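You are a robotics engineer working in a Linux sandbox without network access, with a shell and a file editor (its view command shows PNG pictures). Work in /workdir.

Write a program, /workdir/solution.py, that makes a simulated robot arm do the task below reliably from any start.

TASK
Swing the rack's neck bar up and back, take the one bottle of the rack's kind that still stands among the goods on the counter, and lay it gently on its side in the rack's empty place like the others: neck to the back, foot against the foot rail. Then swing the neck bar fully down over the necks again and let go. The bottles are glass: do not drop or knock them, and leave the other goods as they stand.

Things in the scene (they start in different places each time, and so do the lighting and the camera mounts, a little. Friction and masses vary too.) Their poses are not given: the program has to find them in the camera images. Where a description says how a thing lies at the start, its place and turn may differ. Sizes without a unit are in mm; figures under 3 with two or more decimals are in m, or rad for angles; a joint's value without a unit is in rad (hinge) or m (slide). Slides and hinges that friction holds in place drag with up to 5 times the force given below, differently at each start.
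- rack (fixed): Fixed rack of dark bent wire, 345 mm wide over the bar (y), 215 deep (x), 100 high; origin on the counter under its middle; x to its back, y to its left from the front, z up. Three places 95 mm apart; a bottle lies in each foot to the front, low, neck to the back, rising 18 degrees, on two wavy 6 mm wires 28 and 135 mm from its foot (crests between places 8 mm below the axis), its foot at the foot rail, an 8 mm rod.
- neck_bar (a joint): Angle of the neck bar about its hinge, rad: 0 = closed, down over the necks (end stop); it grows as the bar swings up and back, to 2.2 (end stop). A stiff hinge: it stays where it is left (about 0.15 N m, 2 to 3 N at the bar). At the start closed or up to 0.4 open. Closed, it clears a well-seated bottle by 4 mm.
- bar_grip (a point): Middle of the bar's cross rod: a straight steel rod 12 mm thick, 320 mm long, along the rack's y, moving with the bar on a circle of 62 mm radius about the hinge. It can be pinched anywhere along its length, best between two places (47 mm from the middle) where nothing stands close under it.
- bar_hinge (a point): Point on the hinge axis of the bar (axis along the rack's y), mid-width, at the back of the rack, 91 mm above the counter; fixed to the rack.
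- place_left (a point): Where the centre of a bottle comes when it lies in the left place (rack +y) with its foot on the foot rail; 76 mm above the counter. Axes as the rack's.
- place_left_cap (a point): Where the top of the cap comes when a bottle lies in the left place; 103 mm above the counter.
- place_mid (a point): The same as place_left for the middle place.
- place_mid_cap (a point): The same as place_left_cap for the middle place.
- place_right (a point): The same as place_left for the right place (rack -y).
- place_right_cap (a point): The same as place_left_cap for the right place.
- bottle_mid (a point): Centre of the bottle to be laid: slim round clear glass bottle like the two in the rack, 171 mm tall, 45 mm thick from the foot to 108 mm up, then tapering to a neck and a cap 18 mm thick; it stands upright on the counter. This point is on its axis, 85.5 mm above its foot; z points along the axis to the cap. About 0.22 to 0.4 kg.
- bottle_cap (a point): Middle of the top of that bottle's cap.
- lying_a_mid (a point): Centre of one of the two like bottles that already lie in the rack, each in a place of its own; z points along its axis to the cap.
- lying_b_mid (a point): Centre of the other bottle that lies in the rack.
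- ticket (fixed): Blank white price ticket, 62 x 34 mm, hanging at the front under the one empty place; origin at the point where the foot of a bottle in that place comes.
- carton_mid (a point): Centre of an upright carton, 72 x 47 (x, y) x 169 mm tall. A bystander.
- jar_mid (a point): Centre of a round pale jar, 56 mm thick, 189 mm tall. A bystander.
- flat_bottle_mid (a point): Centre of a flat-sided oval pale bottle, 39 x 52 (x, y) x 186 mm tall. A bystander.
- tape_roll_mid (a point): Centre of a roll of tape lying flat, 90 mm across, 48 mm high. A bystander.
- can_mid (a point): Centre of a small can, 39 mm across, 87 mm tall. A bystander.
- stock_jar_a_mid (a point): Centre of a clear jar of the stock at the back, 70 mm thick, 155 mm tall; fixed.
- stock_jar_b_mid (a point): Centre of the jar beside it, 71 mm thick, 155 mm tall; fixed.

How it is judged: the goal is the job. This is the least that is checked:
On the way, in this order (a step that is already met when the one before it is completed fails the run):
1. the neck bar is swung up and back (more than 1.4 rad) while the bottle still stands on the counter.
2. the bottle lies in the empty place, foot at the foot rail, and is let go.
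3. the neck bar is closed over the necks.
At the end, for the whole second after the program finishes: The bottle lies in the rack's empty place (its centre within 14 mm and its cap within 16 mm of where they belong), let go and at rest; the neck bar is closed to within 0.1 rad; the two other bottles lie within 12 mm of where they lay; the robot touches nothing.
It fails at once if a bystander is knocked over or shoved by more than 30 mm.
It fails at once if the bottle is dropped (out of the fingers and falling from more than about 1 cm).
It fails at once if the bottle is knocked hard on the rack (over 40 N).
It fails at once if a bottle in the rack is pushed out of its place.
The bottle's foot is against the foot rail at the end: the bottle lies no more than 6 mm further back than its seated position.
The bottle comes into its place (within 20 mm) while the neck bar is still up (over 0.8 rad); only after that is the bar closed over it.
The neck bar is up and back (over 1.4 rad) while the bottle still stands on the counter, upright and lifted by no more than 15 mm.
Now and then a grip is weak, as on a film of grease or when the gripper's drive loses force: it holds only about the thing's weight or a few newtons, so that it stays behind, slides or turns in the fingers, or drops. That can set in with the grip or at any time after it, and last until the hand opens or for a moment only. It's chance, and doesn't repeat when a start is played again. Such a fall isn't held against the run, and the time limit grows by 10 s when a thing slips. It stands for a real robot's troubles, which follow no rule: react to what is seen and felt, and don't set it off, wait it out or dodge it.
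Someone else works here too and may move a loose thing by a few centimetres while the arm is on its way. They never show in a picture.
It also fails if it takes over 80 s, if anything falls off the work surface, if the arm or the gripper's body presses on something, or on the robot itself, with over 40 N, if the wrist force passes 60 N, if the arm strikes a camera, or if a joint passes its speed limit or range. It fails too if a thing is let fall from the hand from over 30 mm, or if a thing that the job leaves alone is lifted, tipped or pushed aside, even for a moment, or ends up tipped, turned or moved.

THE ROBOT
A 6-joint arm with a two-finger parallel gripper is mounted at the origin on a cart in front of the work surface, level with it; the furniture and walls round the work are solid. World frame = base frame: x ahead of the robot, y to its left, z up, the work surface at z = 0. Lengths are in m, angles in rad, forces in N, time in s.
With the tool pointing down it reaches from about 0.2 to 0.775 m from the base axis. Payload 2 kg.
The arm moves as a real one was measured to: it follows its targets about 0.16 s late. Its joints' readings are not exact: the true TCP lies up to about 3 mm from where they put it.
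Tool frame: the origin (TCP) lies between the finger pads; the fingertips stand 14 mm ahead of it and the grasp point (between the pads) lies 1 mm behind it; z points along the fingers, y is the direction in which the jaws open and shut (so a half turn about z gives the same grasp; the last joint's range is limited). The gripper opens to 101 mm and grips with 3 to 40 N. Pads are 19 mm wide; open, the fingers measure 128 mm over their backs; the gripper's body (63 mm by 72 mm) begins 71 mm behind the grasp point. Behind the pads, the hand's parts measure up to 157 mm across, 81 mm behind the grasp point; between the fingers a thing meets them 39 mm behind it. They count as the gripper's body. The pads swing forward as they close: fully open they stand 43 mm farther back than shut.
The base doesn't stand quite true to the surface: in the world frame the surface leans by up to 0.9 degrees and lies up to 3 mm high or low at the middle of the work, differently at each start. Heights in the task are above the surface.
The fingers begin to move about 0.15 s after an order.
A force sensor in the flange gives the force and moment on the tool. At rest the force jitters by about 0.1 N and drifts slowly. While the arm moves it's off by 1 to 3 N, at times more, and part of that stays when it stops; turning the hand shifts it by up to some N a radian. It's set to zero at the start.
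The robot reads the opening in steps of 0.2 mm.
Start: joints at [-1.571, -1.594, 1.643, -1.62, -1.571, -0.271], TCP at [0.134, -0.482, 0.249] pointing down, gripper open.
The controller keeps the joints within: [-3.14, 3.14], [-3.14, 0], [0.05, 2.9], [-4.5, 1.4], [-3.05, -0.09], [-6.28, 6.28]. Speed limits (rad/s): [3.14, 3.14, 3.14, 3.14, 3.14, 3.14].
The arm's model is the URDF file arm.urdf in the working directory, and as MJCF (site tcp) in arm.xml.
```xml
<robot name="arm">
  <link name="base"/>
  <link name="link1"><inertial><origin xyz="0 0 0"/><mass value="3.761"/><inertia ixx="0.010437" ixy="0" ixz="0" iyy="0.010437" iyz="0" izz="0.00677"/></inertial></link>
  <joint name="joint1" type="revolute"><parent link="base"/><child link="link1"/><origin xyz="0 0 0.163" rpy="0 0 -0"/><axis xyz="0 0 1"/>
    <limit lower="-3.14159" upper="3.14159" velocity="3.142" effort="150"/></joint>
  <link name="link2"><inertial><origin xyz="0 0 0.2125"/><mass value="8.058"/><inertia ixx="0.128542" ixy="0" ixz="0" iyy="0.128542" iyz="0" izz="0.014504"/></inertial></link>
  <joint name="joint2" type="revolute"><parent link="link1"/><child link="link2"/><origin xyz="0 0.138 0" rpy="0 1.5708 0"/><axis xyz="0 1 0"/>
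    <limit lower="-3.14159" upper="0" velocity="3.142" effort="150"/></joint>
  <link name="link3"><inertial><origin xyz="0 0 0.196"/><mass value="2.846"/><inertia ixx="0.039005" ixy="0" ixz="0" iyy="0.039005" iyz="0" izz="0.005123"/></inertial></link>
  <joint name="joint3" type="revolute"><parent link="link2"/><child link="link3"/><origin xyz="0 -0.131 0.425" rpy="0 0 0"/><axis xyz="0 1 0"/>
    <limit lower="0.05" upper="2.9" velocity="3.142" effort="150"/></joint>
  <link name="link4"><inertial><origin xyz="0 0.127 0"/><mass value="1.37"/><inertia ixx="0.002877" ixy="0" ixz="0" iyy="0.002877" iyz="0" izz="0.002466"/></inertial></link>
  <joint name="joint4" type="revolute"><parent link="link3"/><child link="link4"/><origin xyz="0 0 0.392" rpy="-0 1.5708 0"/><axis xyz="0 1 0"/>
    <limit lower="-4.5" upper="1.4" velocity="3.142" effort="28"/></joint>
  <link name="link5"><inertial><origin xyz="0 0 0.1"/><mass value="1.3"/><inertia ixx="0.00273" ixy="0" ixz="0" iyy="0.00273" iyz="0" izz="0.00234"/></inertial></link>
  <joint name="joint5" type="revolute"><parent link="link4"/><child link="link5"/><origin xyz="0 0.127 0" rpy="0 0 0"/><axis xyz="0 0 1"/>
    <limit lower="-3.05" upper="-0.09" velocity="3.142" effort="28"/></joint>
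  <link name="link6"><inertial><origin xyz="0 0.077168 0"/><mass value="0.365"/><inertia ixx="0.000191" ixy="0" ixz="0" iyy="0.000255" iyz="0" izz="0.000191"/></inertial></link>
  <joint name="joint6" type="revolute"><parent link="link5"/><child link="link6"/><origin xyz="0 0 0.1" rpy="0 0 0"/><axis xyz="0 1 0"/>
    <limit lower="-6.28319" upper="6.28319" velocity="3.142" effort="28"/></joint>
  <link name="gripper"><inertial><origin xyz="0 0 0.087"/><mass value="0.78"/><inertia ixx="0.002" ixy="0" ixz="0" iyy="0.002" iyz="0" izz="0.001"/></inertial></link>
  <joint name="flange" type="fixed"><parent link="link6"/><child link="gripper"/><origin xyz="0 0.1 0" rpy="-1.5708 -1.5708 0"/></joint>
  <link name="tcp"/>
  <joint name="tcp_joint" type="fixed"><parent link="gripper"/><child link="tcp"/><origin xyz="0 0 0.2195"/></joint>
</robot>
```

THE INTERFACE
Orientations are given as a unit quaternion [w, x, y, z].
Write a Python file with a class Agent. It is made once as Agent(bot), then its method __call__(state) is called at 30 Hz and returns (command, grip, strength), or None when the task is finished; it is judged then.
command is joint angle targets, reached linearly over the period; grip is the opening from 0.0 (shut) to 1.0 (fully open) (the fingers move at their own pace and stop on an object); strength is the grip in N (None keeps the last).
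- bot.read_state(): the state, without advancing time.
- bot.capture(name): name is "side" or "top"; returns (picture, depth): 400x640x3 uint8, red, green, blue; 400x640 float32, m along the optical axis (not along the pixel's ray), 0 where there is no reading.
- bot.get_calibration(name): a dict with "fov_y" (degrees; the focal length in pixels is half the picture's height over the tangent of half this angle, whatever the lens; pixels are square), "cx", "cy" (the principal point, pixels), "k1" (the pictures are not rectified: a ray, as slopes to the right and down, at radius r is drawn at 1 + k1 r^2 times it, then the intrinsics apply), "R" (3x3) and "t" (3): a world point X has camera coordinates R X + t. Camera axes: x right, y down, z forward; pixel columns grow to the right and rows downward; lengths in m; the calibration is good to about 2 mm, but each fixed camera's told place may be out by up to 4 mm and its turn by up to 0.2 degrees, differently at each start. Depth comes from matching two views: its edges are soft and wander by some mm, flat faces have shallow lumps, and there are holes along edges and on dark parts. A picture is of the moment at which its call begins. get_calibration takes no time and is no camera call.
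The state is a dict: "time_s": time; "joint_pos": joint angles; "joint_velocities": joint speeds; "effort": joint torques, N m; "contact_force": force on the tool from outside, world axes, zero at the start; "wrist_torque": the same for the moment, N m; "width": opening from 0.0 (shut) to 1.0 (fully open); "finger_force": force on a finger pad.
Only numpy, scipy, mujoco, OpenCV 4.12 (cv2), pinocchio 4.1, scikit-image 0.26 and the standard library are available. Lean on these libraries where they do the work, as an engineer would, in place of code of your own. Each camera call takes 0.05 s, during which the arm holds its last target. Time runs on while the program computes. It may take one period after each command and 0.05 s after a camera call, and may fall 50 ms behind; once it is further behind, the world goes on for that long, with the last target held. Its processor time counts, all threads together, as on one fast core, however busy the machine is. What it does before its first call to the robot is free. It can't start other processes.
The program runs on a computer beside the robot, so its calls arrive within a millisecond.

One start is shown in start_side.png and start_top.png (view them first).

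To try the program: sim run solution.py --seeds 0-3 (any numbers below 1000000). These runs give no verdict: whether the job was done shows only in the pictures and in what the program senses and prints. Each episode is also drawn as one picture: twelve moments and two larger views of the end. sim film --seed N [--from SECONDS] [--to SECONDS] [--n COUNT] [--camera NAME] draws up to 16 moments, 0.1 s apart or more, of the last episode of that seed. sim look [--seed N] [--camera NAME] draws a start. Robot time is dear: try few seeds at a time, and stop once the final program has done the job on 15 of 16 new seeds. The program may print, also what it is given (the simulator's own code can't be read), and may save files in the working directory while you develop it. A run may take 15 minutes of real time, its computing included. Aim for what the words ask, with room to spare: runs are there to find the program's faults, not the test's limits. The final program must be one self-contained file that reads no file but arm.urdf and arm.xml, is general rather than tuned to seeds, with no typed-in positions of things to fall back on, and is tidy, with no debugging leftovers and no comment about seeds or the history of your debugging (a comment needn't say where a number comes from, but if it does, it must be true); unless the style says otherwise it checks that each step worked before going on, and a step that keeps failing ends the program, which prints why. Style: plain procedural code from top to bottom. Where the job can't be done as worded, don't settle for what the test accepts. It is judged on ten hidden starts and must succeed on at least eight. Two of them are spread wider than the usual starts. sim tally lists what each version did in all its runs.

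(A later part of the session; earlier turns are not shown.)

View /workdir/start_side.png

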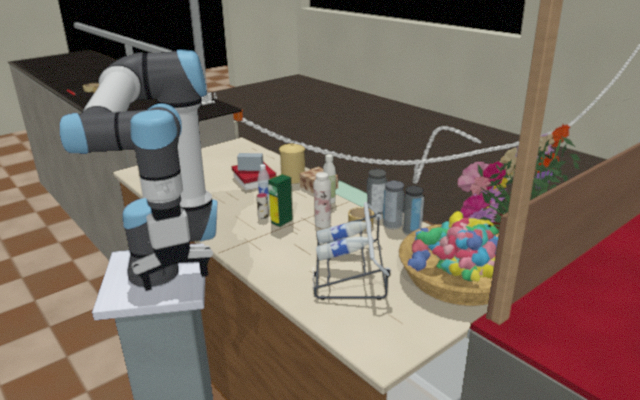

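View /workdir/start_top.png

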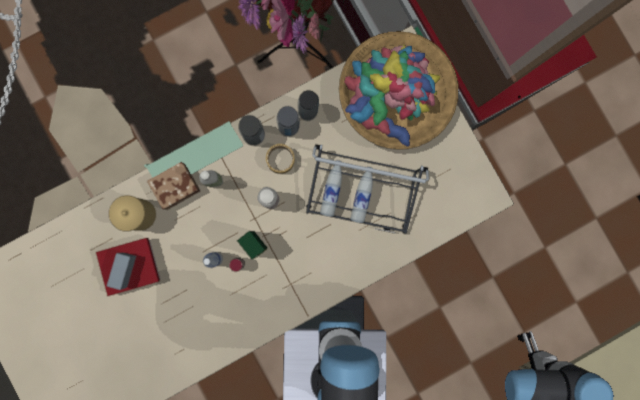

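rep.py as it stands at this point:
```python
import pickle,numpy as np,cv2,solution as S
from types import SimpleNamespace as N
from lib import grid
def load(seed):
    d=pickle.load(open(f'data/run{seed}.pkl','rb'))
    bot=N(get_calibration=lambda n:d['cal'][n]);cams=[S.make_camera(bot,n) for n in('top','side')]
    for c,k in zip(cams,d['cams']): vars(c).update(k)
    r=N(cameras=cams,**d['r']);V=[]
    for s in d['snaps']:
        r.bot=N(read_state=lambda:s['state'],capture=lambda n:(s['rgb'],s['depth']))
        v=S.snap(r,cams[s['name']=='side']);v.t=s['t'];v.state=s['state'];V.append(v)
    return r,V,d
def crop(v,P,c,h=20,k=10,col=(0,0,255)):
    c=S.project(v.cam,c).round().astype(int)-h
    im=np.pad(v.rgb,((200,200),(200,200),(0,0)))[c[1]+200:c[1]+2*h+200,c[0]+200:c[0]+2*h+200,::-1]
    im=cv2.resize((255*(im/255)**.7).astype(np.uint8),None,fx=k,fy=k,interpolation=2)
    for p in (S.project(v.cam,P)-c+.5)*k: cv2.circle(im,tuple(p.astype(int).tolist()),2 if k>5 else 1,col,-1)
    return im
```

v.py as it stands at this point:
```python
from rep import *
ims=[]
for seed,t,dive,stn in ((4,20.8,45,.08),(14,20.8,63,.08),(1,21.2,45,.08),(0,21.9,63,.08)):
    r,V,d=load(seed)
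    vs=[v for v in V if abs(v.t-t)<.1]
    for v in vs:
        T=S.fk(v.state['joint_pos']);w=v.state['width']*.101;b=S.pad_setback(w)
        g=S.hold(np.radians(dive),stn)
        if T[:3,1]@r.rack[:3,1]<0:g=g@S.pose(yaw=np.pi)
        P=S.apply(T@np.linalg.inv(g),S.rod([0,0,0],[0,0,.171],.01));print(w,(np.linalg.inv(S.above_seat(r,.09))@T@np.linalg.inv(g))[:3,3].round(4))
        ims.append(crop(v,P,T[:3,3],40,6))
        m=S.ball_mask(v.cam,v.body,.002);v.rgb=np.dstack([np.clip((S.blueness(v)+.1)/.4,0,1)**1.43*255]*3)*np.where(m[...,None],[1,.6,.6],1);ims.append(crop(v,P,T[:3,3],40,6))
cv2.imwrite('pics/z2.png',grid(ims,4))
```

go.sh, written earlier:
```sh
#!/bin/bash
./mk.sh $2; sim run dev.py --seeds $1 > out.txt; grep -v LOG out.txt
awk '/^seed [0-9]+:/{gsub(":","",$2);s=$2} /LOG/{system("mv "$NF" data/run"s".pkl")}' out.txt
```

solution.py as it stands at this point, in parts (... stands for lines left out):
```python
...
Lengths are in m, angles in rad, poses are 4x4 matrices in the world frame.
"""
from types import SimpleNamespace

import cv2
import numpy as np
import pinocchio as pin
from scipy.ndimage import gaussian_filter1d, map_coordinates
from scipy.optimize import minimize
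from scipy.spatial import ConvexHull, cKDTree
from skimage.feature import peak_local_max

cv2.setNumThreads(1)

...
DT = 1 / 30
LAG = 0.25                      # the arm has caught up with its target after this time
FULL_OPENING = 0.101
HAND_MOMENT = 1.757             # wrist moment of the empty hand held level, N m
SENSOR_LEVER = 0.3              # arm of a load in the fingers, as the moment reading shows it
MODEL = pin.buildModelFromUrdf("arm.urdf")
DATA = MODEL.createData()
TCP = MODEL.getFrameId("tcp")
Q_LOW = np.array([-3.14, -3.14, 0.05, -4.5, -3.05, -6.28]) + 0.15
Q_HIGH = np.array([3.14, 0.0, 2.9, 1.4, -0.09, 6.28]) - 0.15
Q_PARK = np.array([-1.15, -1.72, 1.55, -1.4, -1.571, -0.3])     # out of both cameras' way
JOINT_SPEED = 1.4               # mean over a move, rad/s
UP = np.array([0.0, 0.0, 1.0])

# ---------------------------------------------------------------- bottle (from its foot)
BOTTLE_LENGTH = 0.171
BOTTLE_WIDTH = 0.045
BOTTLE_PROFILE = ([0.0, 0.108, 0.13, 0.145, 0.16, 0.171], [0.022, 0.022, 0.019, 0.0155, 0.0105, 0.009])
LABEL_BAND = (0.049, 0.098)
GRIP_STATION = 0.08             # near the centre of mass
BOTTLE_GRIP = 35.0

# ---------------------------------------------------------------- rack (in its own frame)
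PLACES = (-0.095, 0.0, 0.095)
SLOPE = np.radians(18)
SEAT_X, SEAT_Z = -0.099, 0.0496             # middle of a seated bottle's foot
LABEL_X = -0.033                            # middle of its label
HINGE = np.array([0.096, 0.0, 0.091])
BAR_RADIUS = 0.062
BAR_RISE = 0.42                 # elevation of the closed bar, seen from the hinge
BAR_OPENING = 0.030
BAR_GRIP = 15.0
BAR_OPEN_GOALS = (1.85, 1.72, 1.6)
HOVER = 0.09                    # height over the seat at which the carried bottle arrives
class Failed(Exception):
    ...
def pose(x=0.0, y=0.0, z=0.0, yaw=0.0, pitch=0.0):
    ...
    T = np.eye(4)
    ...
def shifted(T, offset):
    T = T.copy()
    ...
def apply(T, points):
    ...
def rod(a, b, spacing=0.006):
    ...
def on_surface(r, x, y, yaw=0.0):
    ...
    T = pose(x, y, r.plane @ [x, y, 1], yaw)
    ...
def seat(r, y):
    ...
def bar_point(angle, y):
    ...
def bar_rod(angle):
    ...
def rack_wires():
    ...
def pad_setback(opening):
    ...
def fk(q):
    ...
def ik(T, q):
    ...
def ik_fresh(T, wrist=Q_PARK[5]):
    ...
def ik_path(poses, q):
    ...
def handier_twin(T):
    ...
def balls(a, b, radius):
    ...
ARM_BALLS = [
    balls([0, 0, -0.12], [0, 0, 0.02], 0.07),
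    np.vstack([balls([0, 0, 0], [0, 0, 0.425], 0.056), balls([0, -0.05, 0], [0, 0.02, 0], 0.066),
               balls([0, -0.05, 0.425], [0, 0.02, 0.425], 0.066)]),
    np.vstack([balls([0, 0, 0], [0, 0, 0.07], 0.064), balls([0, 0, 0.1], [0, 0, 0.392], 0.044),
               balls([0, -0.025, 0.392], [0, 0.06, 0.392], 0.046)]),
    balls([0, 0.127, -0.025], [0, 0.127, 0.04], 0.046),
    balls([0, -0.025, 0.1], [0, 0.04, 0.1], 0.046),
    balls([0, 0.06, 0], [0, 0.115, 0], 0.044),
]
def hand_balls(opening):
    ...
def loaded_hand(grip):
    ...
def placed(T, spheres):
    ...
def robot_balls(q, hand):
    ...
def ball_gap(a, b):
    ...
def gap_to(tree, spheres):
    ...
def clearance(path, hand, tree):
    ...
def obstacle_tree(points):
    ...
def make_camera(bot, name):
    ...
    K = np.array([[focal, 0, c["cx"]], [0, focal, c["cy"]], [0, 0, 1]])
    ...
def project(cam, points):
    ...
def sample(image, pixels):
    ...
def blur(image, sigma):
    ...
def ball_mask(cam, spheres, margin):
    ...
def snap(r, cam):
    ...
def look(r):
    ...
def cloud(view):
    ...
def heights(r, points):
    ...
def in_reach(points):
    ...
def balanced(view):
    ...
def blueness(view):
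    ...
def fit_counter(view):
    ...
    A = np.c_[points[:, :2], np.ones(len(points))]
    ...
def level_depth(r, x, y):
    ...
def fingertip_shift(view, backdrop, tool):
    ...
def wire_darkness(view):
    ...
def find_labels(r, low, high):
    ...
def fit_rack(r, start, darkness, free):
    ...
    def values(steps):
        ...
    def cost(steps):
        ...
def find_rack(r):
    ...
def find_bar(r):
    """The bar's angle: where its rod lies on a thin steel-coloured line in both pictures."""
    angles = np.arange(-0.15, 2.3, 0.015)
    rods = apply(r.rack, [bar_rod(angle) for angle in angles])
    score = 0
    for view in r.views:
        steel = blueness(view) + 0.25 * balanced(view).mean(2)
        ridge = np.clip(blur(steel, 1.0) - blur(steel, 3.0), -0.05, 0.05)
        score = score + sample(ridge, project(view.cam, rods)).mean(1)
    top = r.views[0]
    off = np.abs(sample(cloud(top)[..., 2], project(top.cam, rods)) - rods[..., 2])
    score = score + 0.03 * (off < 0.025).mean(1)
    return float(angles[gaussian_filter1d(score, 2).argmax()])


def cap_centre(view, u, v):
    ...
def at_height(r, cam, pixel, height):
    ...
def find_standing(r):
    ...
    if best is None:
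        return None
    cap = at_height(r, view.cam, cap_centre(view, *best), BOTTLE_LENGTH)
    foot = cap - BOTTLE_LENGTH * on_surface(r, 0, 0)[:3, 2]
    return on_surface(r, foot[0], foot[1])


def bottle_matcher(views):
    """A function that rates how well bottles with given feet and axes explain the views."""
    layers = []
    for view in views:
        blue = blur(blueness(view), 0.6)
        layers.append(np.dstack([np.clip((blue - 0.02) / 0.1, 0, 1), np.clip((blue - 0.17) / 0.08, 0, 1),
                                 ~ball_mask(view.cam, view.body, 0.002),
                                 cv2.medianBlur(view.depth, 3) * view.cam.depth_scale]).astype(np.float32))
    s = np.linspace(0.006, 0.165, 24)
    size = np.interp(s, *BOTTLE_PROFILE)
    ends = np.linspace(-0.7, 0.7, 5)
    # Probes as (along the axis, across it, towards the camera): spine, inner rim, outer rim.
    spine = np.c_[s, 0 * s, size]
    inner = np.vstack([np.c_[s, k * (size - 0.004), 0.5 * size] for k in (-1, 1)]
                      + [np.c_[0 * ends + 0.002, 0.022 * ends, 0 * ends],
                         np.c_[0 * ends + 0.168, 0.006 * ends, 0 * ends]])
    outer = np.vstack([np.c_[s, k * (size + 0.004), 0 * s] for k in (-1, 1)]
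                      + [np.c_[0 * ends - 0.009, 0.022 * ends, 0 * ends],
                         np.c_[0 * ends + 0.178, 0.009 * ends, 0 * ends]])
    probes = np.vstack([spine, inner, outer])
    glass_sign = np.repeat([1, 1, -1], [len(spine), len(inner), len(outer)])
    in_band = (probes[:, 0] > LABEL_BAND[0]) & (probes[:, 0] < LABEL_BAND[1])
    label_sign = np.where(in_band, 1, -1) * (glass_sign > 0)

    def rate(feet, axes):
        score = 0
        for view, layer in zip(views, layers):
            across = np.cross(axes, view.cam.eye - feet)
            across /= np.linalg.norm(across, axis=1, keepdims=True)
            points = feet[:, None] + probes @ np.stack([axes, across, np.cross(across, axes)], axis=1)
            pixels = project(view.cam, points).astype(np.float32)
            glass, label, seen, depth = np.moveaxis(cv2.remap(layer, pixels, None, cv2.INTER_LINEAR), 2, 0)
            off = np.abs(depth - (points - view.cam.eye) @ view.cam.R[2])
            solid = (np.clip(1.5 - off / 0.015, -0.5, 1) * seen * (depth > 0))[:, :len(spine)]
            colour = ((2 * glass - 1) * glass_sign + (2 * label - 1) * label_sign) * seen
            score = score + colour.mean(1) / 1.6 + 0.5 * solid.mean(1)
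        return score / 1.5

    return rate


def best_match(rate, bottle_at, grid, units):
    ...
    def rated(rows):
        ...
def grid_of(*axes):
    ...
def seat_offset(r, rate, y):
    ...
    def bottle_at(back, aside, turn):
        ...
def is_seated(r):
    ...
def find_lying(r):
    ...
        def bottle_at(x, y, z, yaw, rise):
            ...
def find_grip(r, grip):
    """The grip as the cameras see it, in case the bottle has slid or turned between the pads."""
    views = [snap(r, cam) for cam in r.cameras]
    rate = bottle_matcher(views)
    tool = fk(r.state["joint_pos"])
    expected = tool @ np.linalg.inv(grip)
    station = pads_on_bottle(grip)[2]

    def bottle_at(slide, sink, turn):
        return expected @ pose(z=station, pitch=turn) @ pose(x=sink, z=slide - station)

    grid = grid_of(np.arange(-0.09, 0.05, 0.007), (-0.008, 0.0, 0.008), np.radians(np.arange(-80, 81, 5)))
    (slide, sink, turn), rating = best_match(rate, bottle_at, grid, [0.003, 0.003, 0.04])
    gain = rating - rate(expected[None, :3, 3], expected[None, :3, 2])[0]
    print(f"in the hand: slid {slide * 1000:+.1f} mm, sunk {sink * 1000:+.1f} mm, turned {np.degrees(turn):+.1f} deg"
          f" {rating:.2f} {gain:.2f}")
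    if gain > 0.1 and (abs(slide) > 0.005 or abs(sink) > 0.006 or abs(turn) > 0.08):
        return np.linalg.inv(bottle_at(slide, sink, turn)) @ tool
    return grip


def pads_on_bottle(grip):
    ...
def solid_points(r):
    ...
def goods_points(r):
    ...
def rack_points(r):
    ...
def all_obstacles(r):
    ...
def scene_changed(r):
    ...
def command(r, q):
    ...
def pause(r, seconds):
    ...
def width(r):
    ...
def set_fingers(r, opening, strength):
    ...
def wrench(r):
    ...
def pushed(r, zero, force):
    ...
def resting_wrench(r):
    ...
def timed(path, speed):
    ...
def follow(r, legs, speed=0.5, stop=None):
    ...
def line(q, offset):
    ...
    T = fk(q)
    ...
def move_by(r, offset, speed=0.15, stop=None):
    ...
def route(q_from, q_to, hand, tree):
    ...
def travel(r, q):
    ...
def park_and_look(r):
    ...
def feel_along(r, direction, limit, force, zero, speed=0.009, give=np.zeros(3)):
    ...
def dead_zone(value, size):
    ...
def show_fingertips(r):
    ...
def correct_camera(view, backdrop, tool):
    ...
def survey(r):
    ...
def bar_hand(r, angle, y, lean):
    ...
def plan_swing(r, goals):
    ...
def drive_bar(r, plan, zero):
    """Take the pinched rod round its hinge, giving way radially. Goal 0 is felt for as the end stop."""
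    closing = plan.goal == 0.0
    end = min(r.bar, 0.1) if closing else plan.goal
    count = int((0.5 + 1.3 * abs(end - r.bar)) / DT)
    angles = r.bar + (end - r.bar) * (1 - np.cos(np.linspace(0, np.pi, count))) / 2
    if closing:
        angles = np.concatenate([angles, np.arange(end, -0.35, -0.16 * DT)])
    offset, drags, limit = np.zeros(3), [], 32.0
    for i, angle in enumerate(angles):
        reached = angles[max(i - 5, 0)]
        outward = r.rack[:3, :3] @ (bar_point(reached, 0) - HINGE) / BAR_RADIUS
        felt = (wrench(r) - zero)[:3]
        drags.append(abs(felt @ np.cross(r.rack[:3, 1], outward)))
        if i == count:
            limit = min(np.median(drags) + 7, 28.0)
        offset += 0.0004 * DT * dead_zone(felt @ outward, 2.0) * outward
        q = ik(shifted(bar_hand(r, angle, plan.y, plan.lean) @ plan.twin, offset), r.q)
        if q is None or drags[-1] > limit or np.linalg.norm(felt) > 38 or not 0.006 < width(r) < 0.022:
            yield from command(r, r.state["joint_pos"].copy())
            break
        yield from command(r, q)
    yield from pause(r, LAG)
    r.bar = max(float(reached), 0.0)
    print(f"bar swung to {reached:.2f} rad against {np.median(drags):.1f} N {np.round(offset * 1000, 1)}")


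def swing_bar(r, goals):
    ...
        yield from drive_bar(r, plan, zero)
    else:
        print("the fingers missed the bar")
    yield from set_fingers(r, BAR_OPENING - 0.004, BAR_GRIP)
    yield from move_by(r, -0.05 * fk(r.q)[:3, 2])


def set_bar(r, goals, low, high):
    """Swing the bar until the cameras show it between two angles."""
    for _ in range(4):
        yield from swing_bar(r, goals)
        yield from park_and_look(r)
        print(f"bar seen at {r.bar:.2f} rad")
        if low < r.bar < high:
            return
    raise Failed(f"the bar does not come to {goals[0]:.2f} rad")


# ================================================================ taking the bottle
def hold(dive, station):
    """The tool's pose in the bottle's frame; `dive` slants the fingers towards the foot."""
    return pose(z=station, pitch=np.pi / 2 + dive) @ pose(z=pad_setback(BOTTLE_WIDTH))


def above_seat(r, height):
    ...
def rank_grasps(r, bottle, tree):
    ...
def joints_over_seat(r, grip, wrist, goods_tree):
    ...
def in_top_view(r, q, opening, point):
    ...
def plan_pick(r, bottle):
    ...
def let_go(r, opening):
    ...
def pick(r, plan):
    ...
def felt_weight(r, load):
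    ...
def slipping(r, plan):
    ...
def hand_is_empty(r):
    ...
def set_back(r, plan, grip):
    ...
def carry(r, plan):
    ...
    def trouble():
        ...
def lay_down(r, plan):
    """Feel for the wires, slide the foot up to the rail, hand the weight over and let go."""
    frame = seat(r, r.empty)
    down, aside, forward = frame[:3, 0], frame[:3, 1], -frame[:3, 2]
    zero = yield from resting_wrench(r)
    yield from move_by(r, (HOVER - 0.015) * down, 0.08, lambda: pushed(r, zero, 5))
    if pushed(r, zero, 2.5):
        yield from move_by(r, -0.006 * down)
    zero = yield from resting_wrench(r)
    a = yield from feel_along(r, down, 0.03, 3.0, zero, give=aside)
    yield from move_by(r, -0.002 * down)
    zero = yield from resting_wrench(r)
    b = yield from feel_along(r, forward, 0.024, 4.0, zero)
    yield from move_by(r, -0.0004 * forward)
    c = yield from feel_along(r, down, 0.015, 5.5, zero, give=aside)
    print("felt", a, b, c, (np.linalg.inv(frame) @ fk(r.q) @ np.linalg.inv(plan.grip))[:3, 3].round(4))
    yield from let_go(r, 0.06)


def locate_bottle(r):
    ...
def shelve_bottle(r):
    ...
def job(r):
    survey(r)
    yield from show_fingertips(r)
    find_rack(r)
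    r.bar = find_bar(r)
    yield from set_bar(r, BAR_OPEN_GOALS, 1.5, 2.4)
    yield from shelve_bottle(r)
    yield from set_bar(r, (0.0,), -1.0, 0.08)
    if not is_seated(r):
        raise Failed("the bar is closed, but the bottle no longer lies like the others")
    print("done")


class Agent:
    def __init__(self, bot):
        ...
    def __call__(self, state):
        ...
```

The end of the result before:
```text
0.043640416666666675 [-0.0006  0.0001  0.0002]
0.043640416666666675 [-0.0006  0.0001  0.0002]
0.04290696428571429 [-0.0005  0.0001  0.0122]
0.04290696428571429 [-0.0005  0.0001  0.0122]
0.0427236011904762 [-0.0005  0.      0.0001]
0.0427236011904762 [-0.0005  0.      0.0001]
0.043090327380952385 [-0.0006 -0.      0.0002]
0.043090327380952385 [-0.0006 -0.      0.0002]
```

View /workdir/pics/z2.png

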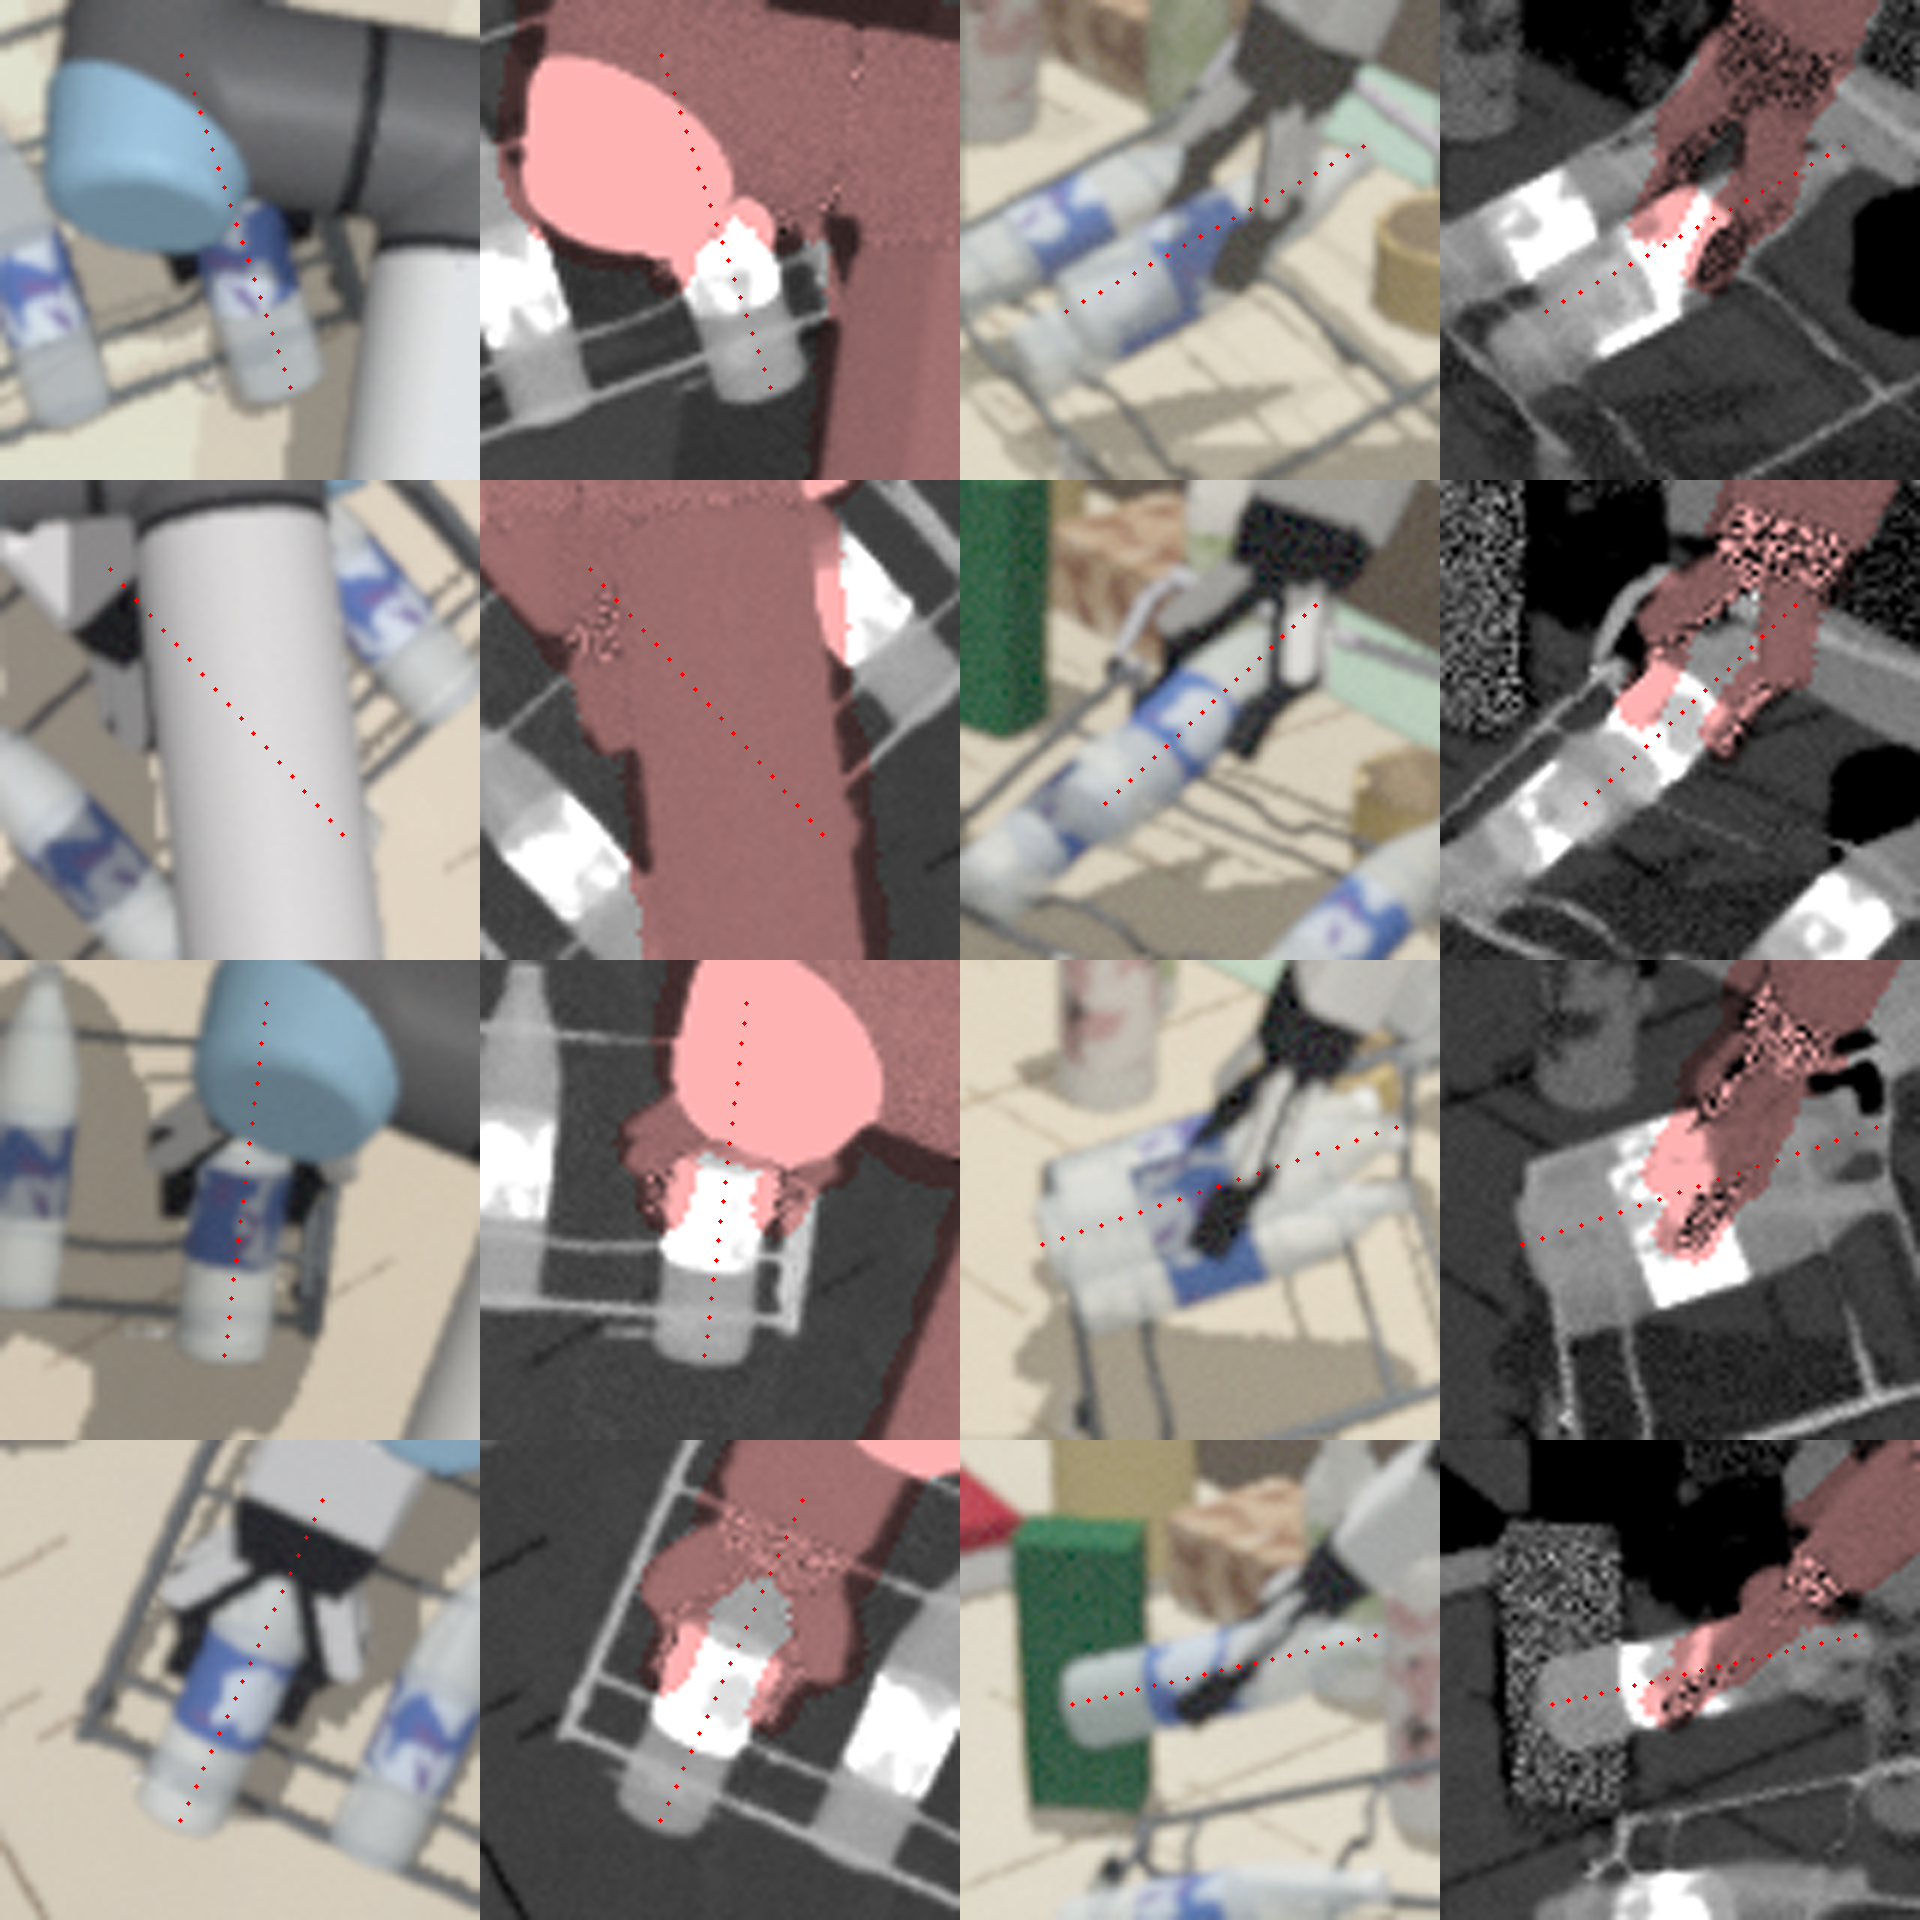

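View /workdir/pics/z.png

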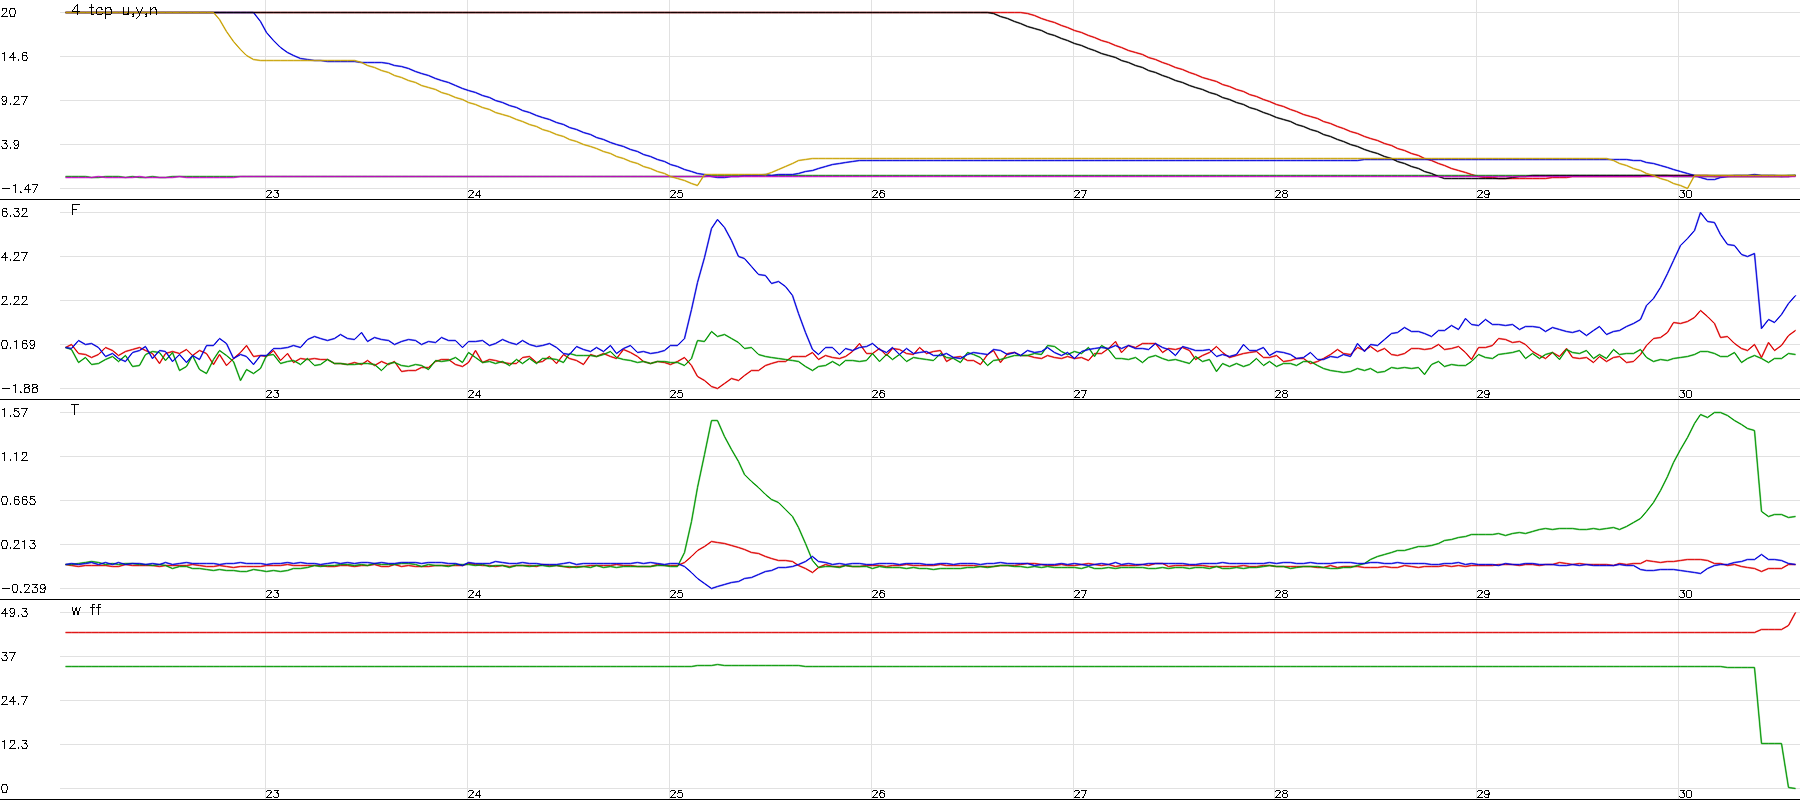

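```bash
cd /workdir; for s in 0 1 2 3 4 14; do cp data/run$s.pkl data/run100$s.pkl; done; cat > v.py <<'E'
from rep import *
from scipy.ndimage import gaussian_filter1d
np.set_printoptions(precision=2,suppress=True,linewidth=200)
def fb(r,lum,clip,dw,s1,s2):
    angles = np.arange(-0.3, 2.3, 0.015)
    rods = S.apply(r.rack, [S.bar_rod(angle) for angle in angles]);score = 0
    for view in r.views:
        steel = S.blueness(view) + lum * S.balanced(view).mean(2)
        ridge = np.clip(S.blur(steel, s1) - S.blur(steel, s2), -clip, clip)
        score = score + S.sample(ridge, S.project(view.cam, rods)).mean(1)
    top = r.views[0]
    off = np.abs(S.sample(S.cloud(top)[..., 2], S.project(top.cam, rods)) - rods[..., 2])
    score = score + dw * (off < 0.025).mean(1)
    return float(angles[gaussian_filter1d(score, 2).argmax()])
L=[load('100%d'%s) for s in (0,1,2,3,4,14)]
for P in [(.25,.05,.03,1,3),(.25,.05,0,1,3),(.35,.05,0,1,3),(.25,.1,0,1,3),(.35,.1,0,1,3),(.45,.1,0,1,3),(.35,.1,0,1.2,2.2),(.35,.1,.01,1.2,2.2)]:
    o=[]
    for k in (0,4,-2):
        for r,V,d in L: r.views=V[k:][:2];o.append(fb(r,*P))
    print(P,*np.array(o).reshape(3,-1))
E
python3 v.py
```

```text
(0.25, 0.05, 0.03, 1, 3) [0.17 0.12 0.27 0.26 0.39 0.38] [1.85 1.85 1.88 1.91 1.8  1.85] [-0.12  0.03 -0.04  0.    0.03  0.  ]
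(0.25, 0.05, 0, 1, 3) [0.17 0.14 0.27 0.27 0.41 0.39] [1.85 1.88 1.88 1.91 1.82 1.85] [-0.06  0.06 -0.01  0.02  0.05  0.  ]
(0.35, 0.05, 0, 1, 3) [0.17 0.14 0.27 0.27 0.41 0.39] [1.85 1.88 1.88 1.91 1.82 1.85] [-0.06  0.06 -0.01  0.02  0.05  0.02]
(0.25, 0.1, 0, 1, 3) [0.18 0.14 0.27 0.27 0.39 0.38] [1.83 1.86 1.88 1.91 1.82 1.85] [-0.06  0.05 -0.03  0.02  0.03  0.  ]
(0.35, 0.1, 0, 1, 3) [0.17 0.14 0.27 0.27 0.41 0.38] [1.83 1.86 1.88 1.92 1.82 1.85] [-0.06  0.06 -0.03  0.02  0.03  0.  ]
(0.45, 0.1, 0, 1, 3) [0.17 0.14 0.27 0.27 0.41 0.39] [1.83 1.88 1.88 1.92 1.82 1.85] [-0.06  0.06 -0.03  0.02  0.05  0.  ]
(0.35, 0.1, 0, 1.2, 2.2) [0.17 0.14 0.27 0.27 0.41 0.38] [1.83 1.86 1.86 1.92 1.82 1.85] [-0.06  0.06 -0.03  0.02  0.05  0.  ]
(0.35, 0.1, 0.01, 1.2, 2.2) [0.17 0.12 0.27 0.27 0.41 0.38] [1.83 1.86 1.86 1.92 1.82 1.85] [-0.07  0.05 -0.03  0.    0.03  0.  ]
```

```bash
cd /workdir; cat > ed.py <<'E'
s=open('solution.py').read()
def rep(a,b):
    global s
    assert s.count(a)==1,(s.count(a),a); s=s.replace(a,b)
def between(a,b,new):
    global s
    i=s.index(a);j=s.index(b,i); s=s[:i]+new+s[j:]
def save(): open('solution.py','w').write(s)
E
python3 - <<'E'
exec(open('ed.py').read())
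rep("0.25 * balanced(view).mean(2)","0.35 * balanced(view).mean(2)")
rep("blur(steel, 3.0), -0.05, 0.05)","blur(steel, 3.0), -0.1, 0.1)")
between("    top = r.views[0]\n    off =","    return float(angles[","")
rep('''def bottle_matcher(views):
    """A function that rates how well bottles with given feet and axes explain the views."""''','''def bottle_matcher(views, backdrop=np.inf):
    """A function that rates how well bottles with given feet and axes explain the views.

    Glass that the depth shows more than `backdrop` behind the bottle is taken for another bottle.
    """''')
rep('''        layers.append(np.dstack([np.clip((blue - 0.02) / 0.1, 0, 1), np.clip((blue - 0.17) / 0.08, 0, 1),
                                 ~ball_mask(view.cam, view.body, 0.002),
                                 cv2.medianBlur(view.depth, 3) * view.cam.depth_scale]).astype(np.float32))''','''        nearest = distance_transform_edt(view.depth == 0, return_distances=False, return_indices=True)
        layers.append(np.dstack([np.clip((blue - 0.02) / 0.1, 0, 1), np.clip((blue - 0.17) / 0.08, 0, 1),
                                 ~ball_mask(view.cam, view.body, 0.002),
                                 view.depth[tuple(nearest)] * view.cam.depth_scale]).astype(np.float32))''')
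rep("import gaussian_filter1d,","import distance_transform_edt, gaussian_filter1d,")
between("            off = np.abs(depth -","            score = score + colour",'''            behind = depth - (points - view.cam.eye) @ view.cam.R[2]
            near = np.clip((backdrop - behind) / 0.04 + 0.5, 0, 1)
            solid = (np.clip(1.5 - np.abs(behind) / 0.015, -0.5, 1) * seen)[:, :len(spine)]
            colour = ((2 * glass * near - 1) * glass_sign + (2 * label * near - 1) * label_sign) * seen
''')
rep("rate = bottle_matcher(views)","rate = bottle_matcher(views, 0.06)")
rep("gain > 0.1 and (abs(slide) > 0.005 or abs(sink) > 0.006 or abs(turn) > 0.08)","gain > 0.12 and (abs(slide) > 0.006 or abs(turn) > 0.12)")
save()
E
cat > v.py <<'E'
from rep import *
bm=S.bottle_matcher
for bd in (np.inf,.09,.06,.04):
  print(bd);S.bottle_matcher=lambda v,b:bm(v,bd)
  for seed,t,dive,stn in ((4,20.8,45,.08),(4,41.5,0,.08),(14,20.8,63,.092),(1,21.2,45,.08),(0,21.9,63,.08),(2,27.85,45,.085),(3,27,45,.085)):
    r,V,d=load('100%d'%seed)
    vs={v.cam.name:v for v in V if abs(v.t-t)<.1};snap=S.snap;S.snap=lambda r,c:vs[c.name];r.state=vs['top'].state
    g=S.hold(np.radians(dive),stn);T=S.fk(r.state['joint_pos'])
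    if T[:3,1]@r.rack[:3,1]<0:g=g@S.pose(yaw=np.pi)
    S.find_grip(r,g);S.snap=snap
E
python3 v.py
```

```text
inf
in the hand: slid -6.3 mm, sunk +10.7 mm, turned -5.2 deg 0.85 0.14
in the hand: slid +1.8 mm, sunk +0.3 mm, turned -4.0 deg 0.93 0.03
in the hand: slid -11.7 mm, sunk -1.8 mm, turned +1.1 deg 0.58 0.08
in the hand: slid -0.9 mm, sunk +6.2 mm, turned -0.9 deg 0.82 0.06
in the hand: slid -1.4 mm, sunk +2.1 mm, turned +0.1 deg 1.04 0.04
in the hand: slid +0.7 mm, sunk +7.6 mm, turned -0.3 deg 0.98 0.23
in the hand: slid -1.4 mm, sunk +3.9 mm, turned +1.4 deg 0.94 0.10
0.09
in the hand: slid -2.8 mm, sunk +6.1 mm, turned -0.7 deg 0.92 0.15
in the hand: slid +1.4 mm, sunk +0.2 mm, turned -3.2 deg 1.04 0.04
in the hand: slid -12.6 mm, sunk -1.2 mm, turned -0.4 deg 0.64 0.10
in the hand: slid -2.0 mm, sunk +6.3 mm, turned +0.5 deg 0.97 0.16
in the hand: slid -1.4 mm, sunk +2.4 mm, turned -0.2 deg 1.11 0.10
in the hand: slid +0.4 mm, sunk +8.7 mm, turned -0.8 deg 1.02 0.35
in the hand: slid +1.9 mm, sunk +5.5 mm, turned -0.2 deg 1.00 0.20
0.06
in the hand: slid -2.3 mm, sunk +6.5 mm, turned +0.6 deg 0.92 0.16
in the hand: slid +1.2 mm, sunk +0.2 mm, turned -2.3 deg 1.04 0.04
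in the hand: slid -12.7 mm, sunk -0.5 mm, turned -1.3 deg 0.62 0.08
in the hand: slid -2.3 mm, sunk +7.1 mm, turned +0.3 deg 1.01 0.20
in the hand: slid -0.1 mm, sunk +2.8 mm, turned -0.2 deg 1.11 0.10
in the hand: slid -0.6 mm, sunk +9.4 mm, turned -1.8 deg 1.01 0.35
in the hand: slid +3.4 mm, sunk +5.8 mm, turned -1.0 deg 0.95 0.18
0.04
in the hand: slid -0.0 mm, sunk +6.7 mm, turned -1.0 deg 0.91 0.14
in the hand: slid +1.1 mm, sunk -1.1 mm, turned -1.8 deg 1.01 0.03
in the hand: slid -21.1 mm, sunk +0.1 mm, turned -3.3 deg 0.61 0.08
in the hand: slid -2.7 mm, sunk +6.5 mm, turned -1.0 deg 1.00 0.22
in the hand: slid +0.7 mm, sunk +2.6 mm, turned -0.5 deg 1.06 0.07
in the hand: slid -5.4 mm, sunk +9.3 mm, turned -2.9 deg 0.98 0.33
in the hand: slid +0.9 mm, sunk +7.5 mm, turned -0.8 deg 0.91 0.17
```

```bash
cd /workdir; python3 - <<'E'
exec(open('ed.py').read())
rep("bottle_matcher(views, 0.06)","bottle_matcher(views, 0.07)")
rep("    gain = rating - rate(expected[None, :3, 3], expected[None, :3, 2])[0]\n","""    unmoved = np.array([bottle_at(0.0, depth, 0.0) for depth in np.arange(-0.008, 0.011, 0.002)])
    gain = rating - rate(unmoved[:, :3, 3], unmoved[:, :3, 2]).max()
""")
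rep("gain > 0.12 and (abs(slide) > 0.006 or abs(turn) > 0.12)","gain > 0.09 and (abs(slide) > 0.005 or abs(turn) > 0.12)")
rep("return pose(z=station, pitch=np.pi / 2 + dive) @ pose(z=pad_setback(BOTTLE_WIDTH))","return pose(x=0.002, z=station, pitch=np.pi / 2 + dive) @ pose(z=pad_setback(BOTTLE_WIDTH))")
rep("BOTTLE_GRIP = 35.0\n","BOTTLE_GRIP = 35.0\nSEATING_GRIP = 12.0             # lets the bottle pivot between the pads until it lies on both wires\n")
rep('''    a = yield from feel_along(r, down, 0.03, 3.0, zero, give=aside)
    yield from move_by(r, -0.002 * down)
    zero = yield from resting_wrench(r)
    b = yield from feel_along(r, forward, 0.024, 4.0, zero)
''','''    a = yield from feel_along(r, down, 0.03, 2.5, zero, give=aside)
    r.strength = SEATING_GRIP
    a2 = yield from feel_along(r, down, 0.012, 6.0, zero, give=aside)
    yield from move_by(r, -0.0025 * down)
    b = yield from feel_along(r, forward, 0.026, 4.5, zero)
''')
rep('"felt", a, b,','"felt", a, a2, b,')
rep("    print(f\"bar swung to {reached:.2f} rad against {np.median(drags):.1f} N {np.round(offset * 1000, 1)}\")\n","    print(f\"bar swung to {reached:.2f} rad against {np.median(drags):.1f} N\")\n")
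between("def set_bar(","# ================================================================ taking",'''def open_bar(r):
    for _ in range(4):
        yield from swing_bar(r, BAR_OPEN_GOALS)
        yield from park_and_look(r)
        print(f"bar seen at {r.bar:.2f} rad")
        if r.bar > 1.5:
            return
    raise Failed("the bar does not open")


def close_bar(r):
    """The bar counts as closed when the hand took it to the end stop and the cameras agree."""
    for _ in range(4):
        yield from swing_bar(r, (0.0,))
        felt = r.bar
        yield from park_and_look(r)
        print(f"bar seen at {r.bar:.2f} rad")
        if felt < 0.02 and r.bar < 0.14:
            return
    raise Failed("the bar does not close")


''')
rep("set_bar(r, BAR_OPEN_GOALS, 1.5, 2.4)","open_bar(r)")
rep("set_bar(r, (0.0,), -1.0, 0.08)","close_bar(r)")
save()
E
./go.sh 4-11 | grep -vE "corrected|rack at|drawn"
```

```text
seed 4: ran (45.33 s, 0.92 s of it while the program computed)
  peaks (forces smoothed over 0.04 s; joint_speed as a share of its limit): {'wrist_N': 23.41, 'joint_speed': 0.62}
  printed:
    [8.0] bar swung to 1.83 rad against 12.7 N
    [11.2] bar seen at 1.81 rad
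    [11.2] grasp heading 150 deg, diving 45 deg, with 22 mm to spare
    [18.1] lifted 3.2 N, pads press with 34 N
    [21.1] in the hand: slid -2.9 mm, sunk +6.2 mm, turned -2.2 deg 0.96 0.03
    [28.5] felt 0.009832666112644961 0.00029671989589782796 0.008069417111575541 0.0033728557818469567 [-0.0038  0.0001  0.0001]
    [32.6] bottle in the place: -0.6 mm back, +0.7 mm aside, turned -0.6 deg against the others
    [40.8] bar swung to -0.09 rad against 13.7 N
    [43.9] bar seen at 0.04 rad
    [43.9] bottle in the place: -1.2 mm back, -0.1 mm aside, turned -0.2 deg against the others
    [43.9] done
seed 5: ran (45.61 s, 0.84 s of it while the program computed)
  peaks (forces smoothed over 0.04 s; joint_speed as a share of its limit): {'wrist_N': 18.0, 'joint_speed': 0.57}
  printed:
    [8.2] bar swung to 1.83 rad against 3.2 N
    [11.3] bar seen at 1.84 rad
    [11.3] grasp heading 10 deg, diving 45 deg, with 25 mm to spare
    [18.8] lifted 2.9 N, pads press with 33 N
    [22.4] in the hand: slid -1.2 mm, sunk +3.8 mm, turned -2.6 deg 0.86 0.04
    [30.1] felt 0.004366608194784603 0.0033184616680375927 0.011173102493894737 0.004629691800680508 [-0.005  -0.0017 -0.003 ]
    [33.0] bottle in the place: -0.6 mm back, +0.3 mm aside, turned -0.4 deg against the others
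    [41.0] bar swung to -0.08 rad against 3.5 N
    [44.1] bar seen at -0.02 rad
    [44.1] bottle in the place: +0.4 mm back, +0.5 mm aside, turned -0.6 deg against the others
    [44.1] done
seed 6: ran (43.55 s, 0.82 s of it while the program computed)
  peaks (forces smoothed over 0.04 s; joint_speed as a share of its limit): {'wrist_N': 20.05, 'joint_speed': 0.53}
  printed:
    [8.2] bar swung to 1.83 rad against 6.7 N
    [11.2] bar seen at 1.86 rad
    [11.2] grasp heading 30 deg, diving 63 deg, with 25 mm to spare
    [18.0] lifted 3.9 N, pads press with 34 N
    [20.9] in the hand: slid -4.2 mm, sunk +1.0 mm, turned -8.2 deg 0.64 0.03
    [28.4] felt 0.008352425026900116 0.0027378119473565198 0.00838286012768842 0.003242107978989653 [-0.0029 -0.002  -0.0003]
    [31.4] bottle in the place: -1.9 mm back, -1.1 mm aside, turned +1.4 deg against the others
    [39.4] bar swung to -0.09 rad against 10.0 N
    [42.1] bar seen at 0.03 rad
    [42.1] bottle in the place: -1.7 mm back, -0.3 mm aside, turned +0.2 deg against the others
    [42.1] done
seed 7: ran (43.08 s, 0.81 s of it while the program computed)
  peaks (forces smoothed over 0.04 s; joint_speed as a share of its limit): {'wrist_N': 25.08, 'joint_speed': 0.56}
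  printed:
    [8.0] bar swung to 1.83 rad against 10.5 N
    [11.1] bar seen at 1.83 rad
    [11.1] grasp heading -20 deg, diving 45 deg, with 22 mm to spare
    [18.1] lifted 3.6 N, pads press with 34 N
    [20.6] in the hand: slid +1.8 mm, sunk +7.7 mm, turned +1.8 deg 0.94 0.04
    [27.9] felt 0.003252810415587101 0.0032702784304330917 0.010050853695706791 0.0040521844400162295 [-0.0068 -0.0019 -0.0021]
    [30.8] bottle in the place: -1.4 mm back, +0.5 mm aside, turned -0.1 deg against the others
    [38.6] bar swung to -0.07 rad against 10.8 N
    [41.6] bar seen at -0.00 rad
    [41.6] bottle in the place: -3.7 mm back, -0.5 mm aside, turned +0.7 deg against the others
    [41.6] done
seed 8: ran (46.09 s, 1.18 s of it while the program computed)
  peaks (forces smoothed over 0.04 s; joint_speed as a share of its limit): {'wrist_N': 22.53, 'joint_speed': 0.56}; upsets: ['bottle was moved 16 mm at 12.5 s']
  printed:
    [7.6] bar swung to 1.70 rad against 8.5 N
    [10.6] bar seen at 1.69 rad
    [10.6] grasp heading 40 deg, diving 45 deg, with 25 mm to spare
    [12.8] something has been moved; looking again
    [14.6] grasp heading 40 deg, diving 45 deg, with 25 mm to spare
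    [21.3] lifted 3.0 N, pads press with 34 N
    [23.9] in the hand: slid -5.1 mm, sunk +5.7 mm, turned -2.9 deg 0.96 0.08
    [31.2] felt 0.011017058277972759 0.002462595248394487 0.004764110897306207 0.0028083557797923897 [-0.001  -0.0003  0.0033]
    [34.0] bottle in the place: -1.0 mm back, -0.3 mm aside, turned -0.5 deg against the others
    [41.8] bar swung to -0.07 rad against 4.9 N
    [44.6] bar seen at 0.01 rad
    [44.6] bottle in the place: -0.5 mm back, -1.1 mm aside, turned -0.2 deg against the others
    [44.6] done
seed 9: ran (49.85 s, 1.27 s of it while the program computed)
  peaks (forces smoothed over 0.04 s; joint_speed as a share of its limit): {'wrist_N': 26.28, 'joint_speed': 0.62}; upsets: ['bottle was moved 22 mm at 13.5 s']
  printed:
    [7.9] bar swung to 1.83 rad against 10.9 N
    [11.0] bar seen at 1.86 rad
    [11.0] grasp heading -10 deg, diving 45 deg, with 25 mm to spare
    [13.7] something has been moved; looking again
    [16.1] grasp heading -40 deg, diving 45 deg, with 25 mm to spare
    [23.3] lifted 2.5 N, pads press with 34 N
    [25.5] in the hand: slid -0.6 mm, sunk +5.1 mm, turned -0.8 deg 0.81 0.01
    [33.1] felt 0.004613459870081078 0.0032457911075830887 0.01102636064720171 0.004004918117287728 [-0.0055 -0.0023 -0.0029]
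    [37.3] bottle in the place: -0.9 mm back, +1.2 mm aside, turned -1.5 deg against the others
    [45.5] bar swung to -0.09 rad against 13.7 N
    [48.4] bar seen at 0.04 rad
    [48.4] bottle in the place: -0.9 mm back, +1.2 mm aside, turned -1.8 deg against the others
    [48.4] done
seed 10: ran (43.73 s, 0.79 s of it while the program computed)
  peaks (forces smoothed over 0.04 s; joint_speed as a share of its limit): {'wrist_N': 17.25, 'joint_speed': 0.63}
  printed:
    [8.5] bar swung to 1.70 rad against 8.0 N
    [11.4] bar seen at 1.68 rad
    [11.4] grasp heading 90 deg, diving 45 deg, with 25 mm to spare
    [17.7] lifted 3.1 N, pads press with 34 N
    [20.1] in the hand: slid -3.3 mm, sunk +5.4 mm, turned -2.0 deg 1.06 0.03
    [27.5] felt 0.010153452593537905 0.0012764333423413762 0.0064237347424436295 0.003692957458668601 [-0.0022 -0.0015  0.0016]
    [31.9] bottle in the place: -0.7 mm back, -1.3 mm aside, turned +0.5 deg against the others
    [39.2] bar swung to -0.03 rad against 8.0 N
    [42.2] bar seen at -0.02 rad
    [42.2] bottle in the place: -1.5 mm back, -0.1 mm aside, turned -0.2 deg against the others
    [42.2] done
seed 11: ran (43.73 s, 0.8 s of it while the program computed)
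  peaks (forces smoothed over 0.04 s; joint_speed as a share of its limit): {'wrist_N': 14.1, 'joint_speed': 0.6}
  printed:
    [8.9] bar swung to 1.83 rad against 2.9 N
    [11.7] bar seen at 1.86 rad
    [11.7] grasp heading -10 deg, diving 55 deg, with 24 mm to spare
    [18.6] lifted 3.9 N, pads press with 34 N
    [21.4] in the hand: slid +1.2 mm, sunk +4.4 mm, turned +1.1 deg 1.09 0.01
    [28.9] felt 0.009873945114078258 0.001534049702658044 0.007718055333755033 0.0031763558527535323 [-0.0027 -0.0008  0.0002]
    [31.5] bottle in the place: -1.3 mm back, -1.1 mm aside, turned +1.1 deg against the others
    [39.2] bar swung to -0.06 rad against 3.0 N
    [42.3] bar seen at -0.00 rad
    [42.3] bottle in the place: -0.8 mm back, -2.4 mm aside, turned +2.0 deg against the others
    [42.3] done
8 run
```

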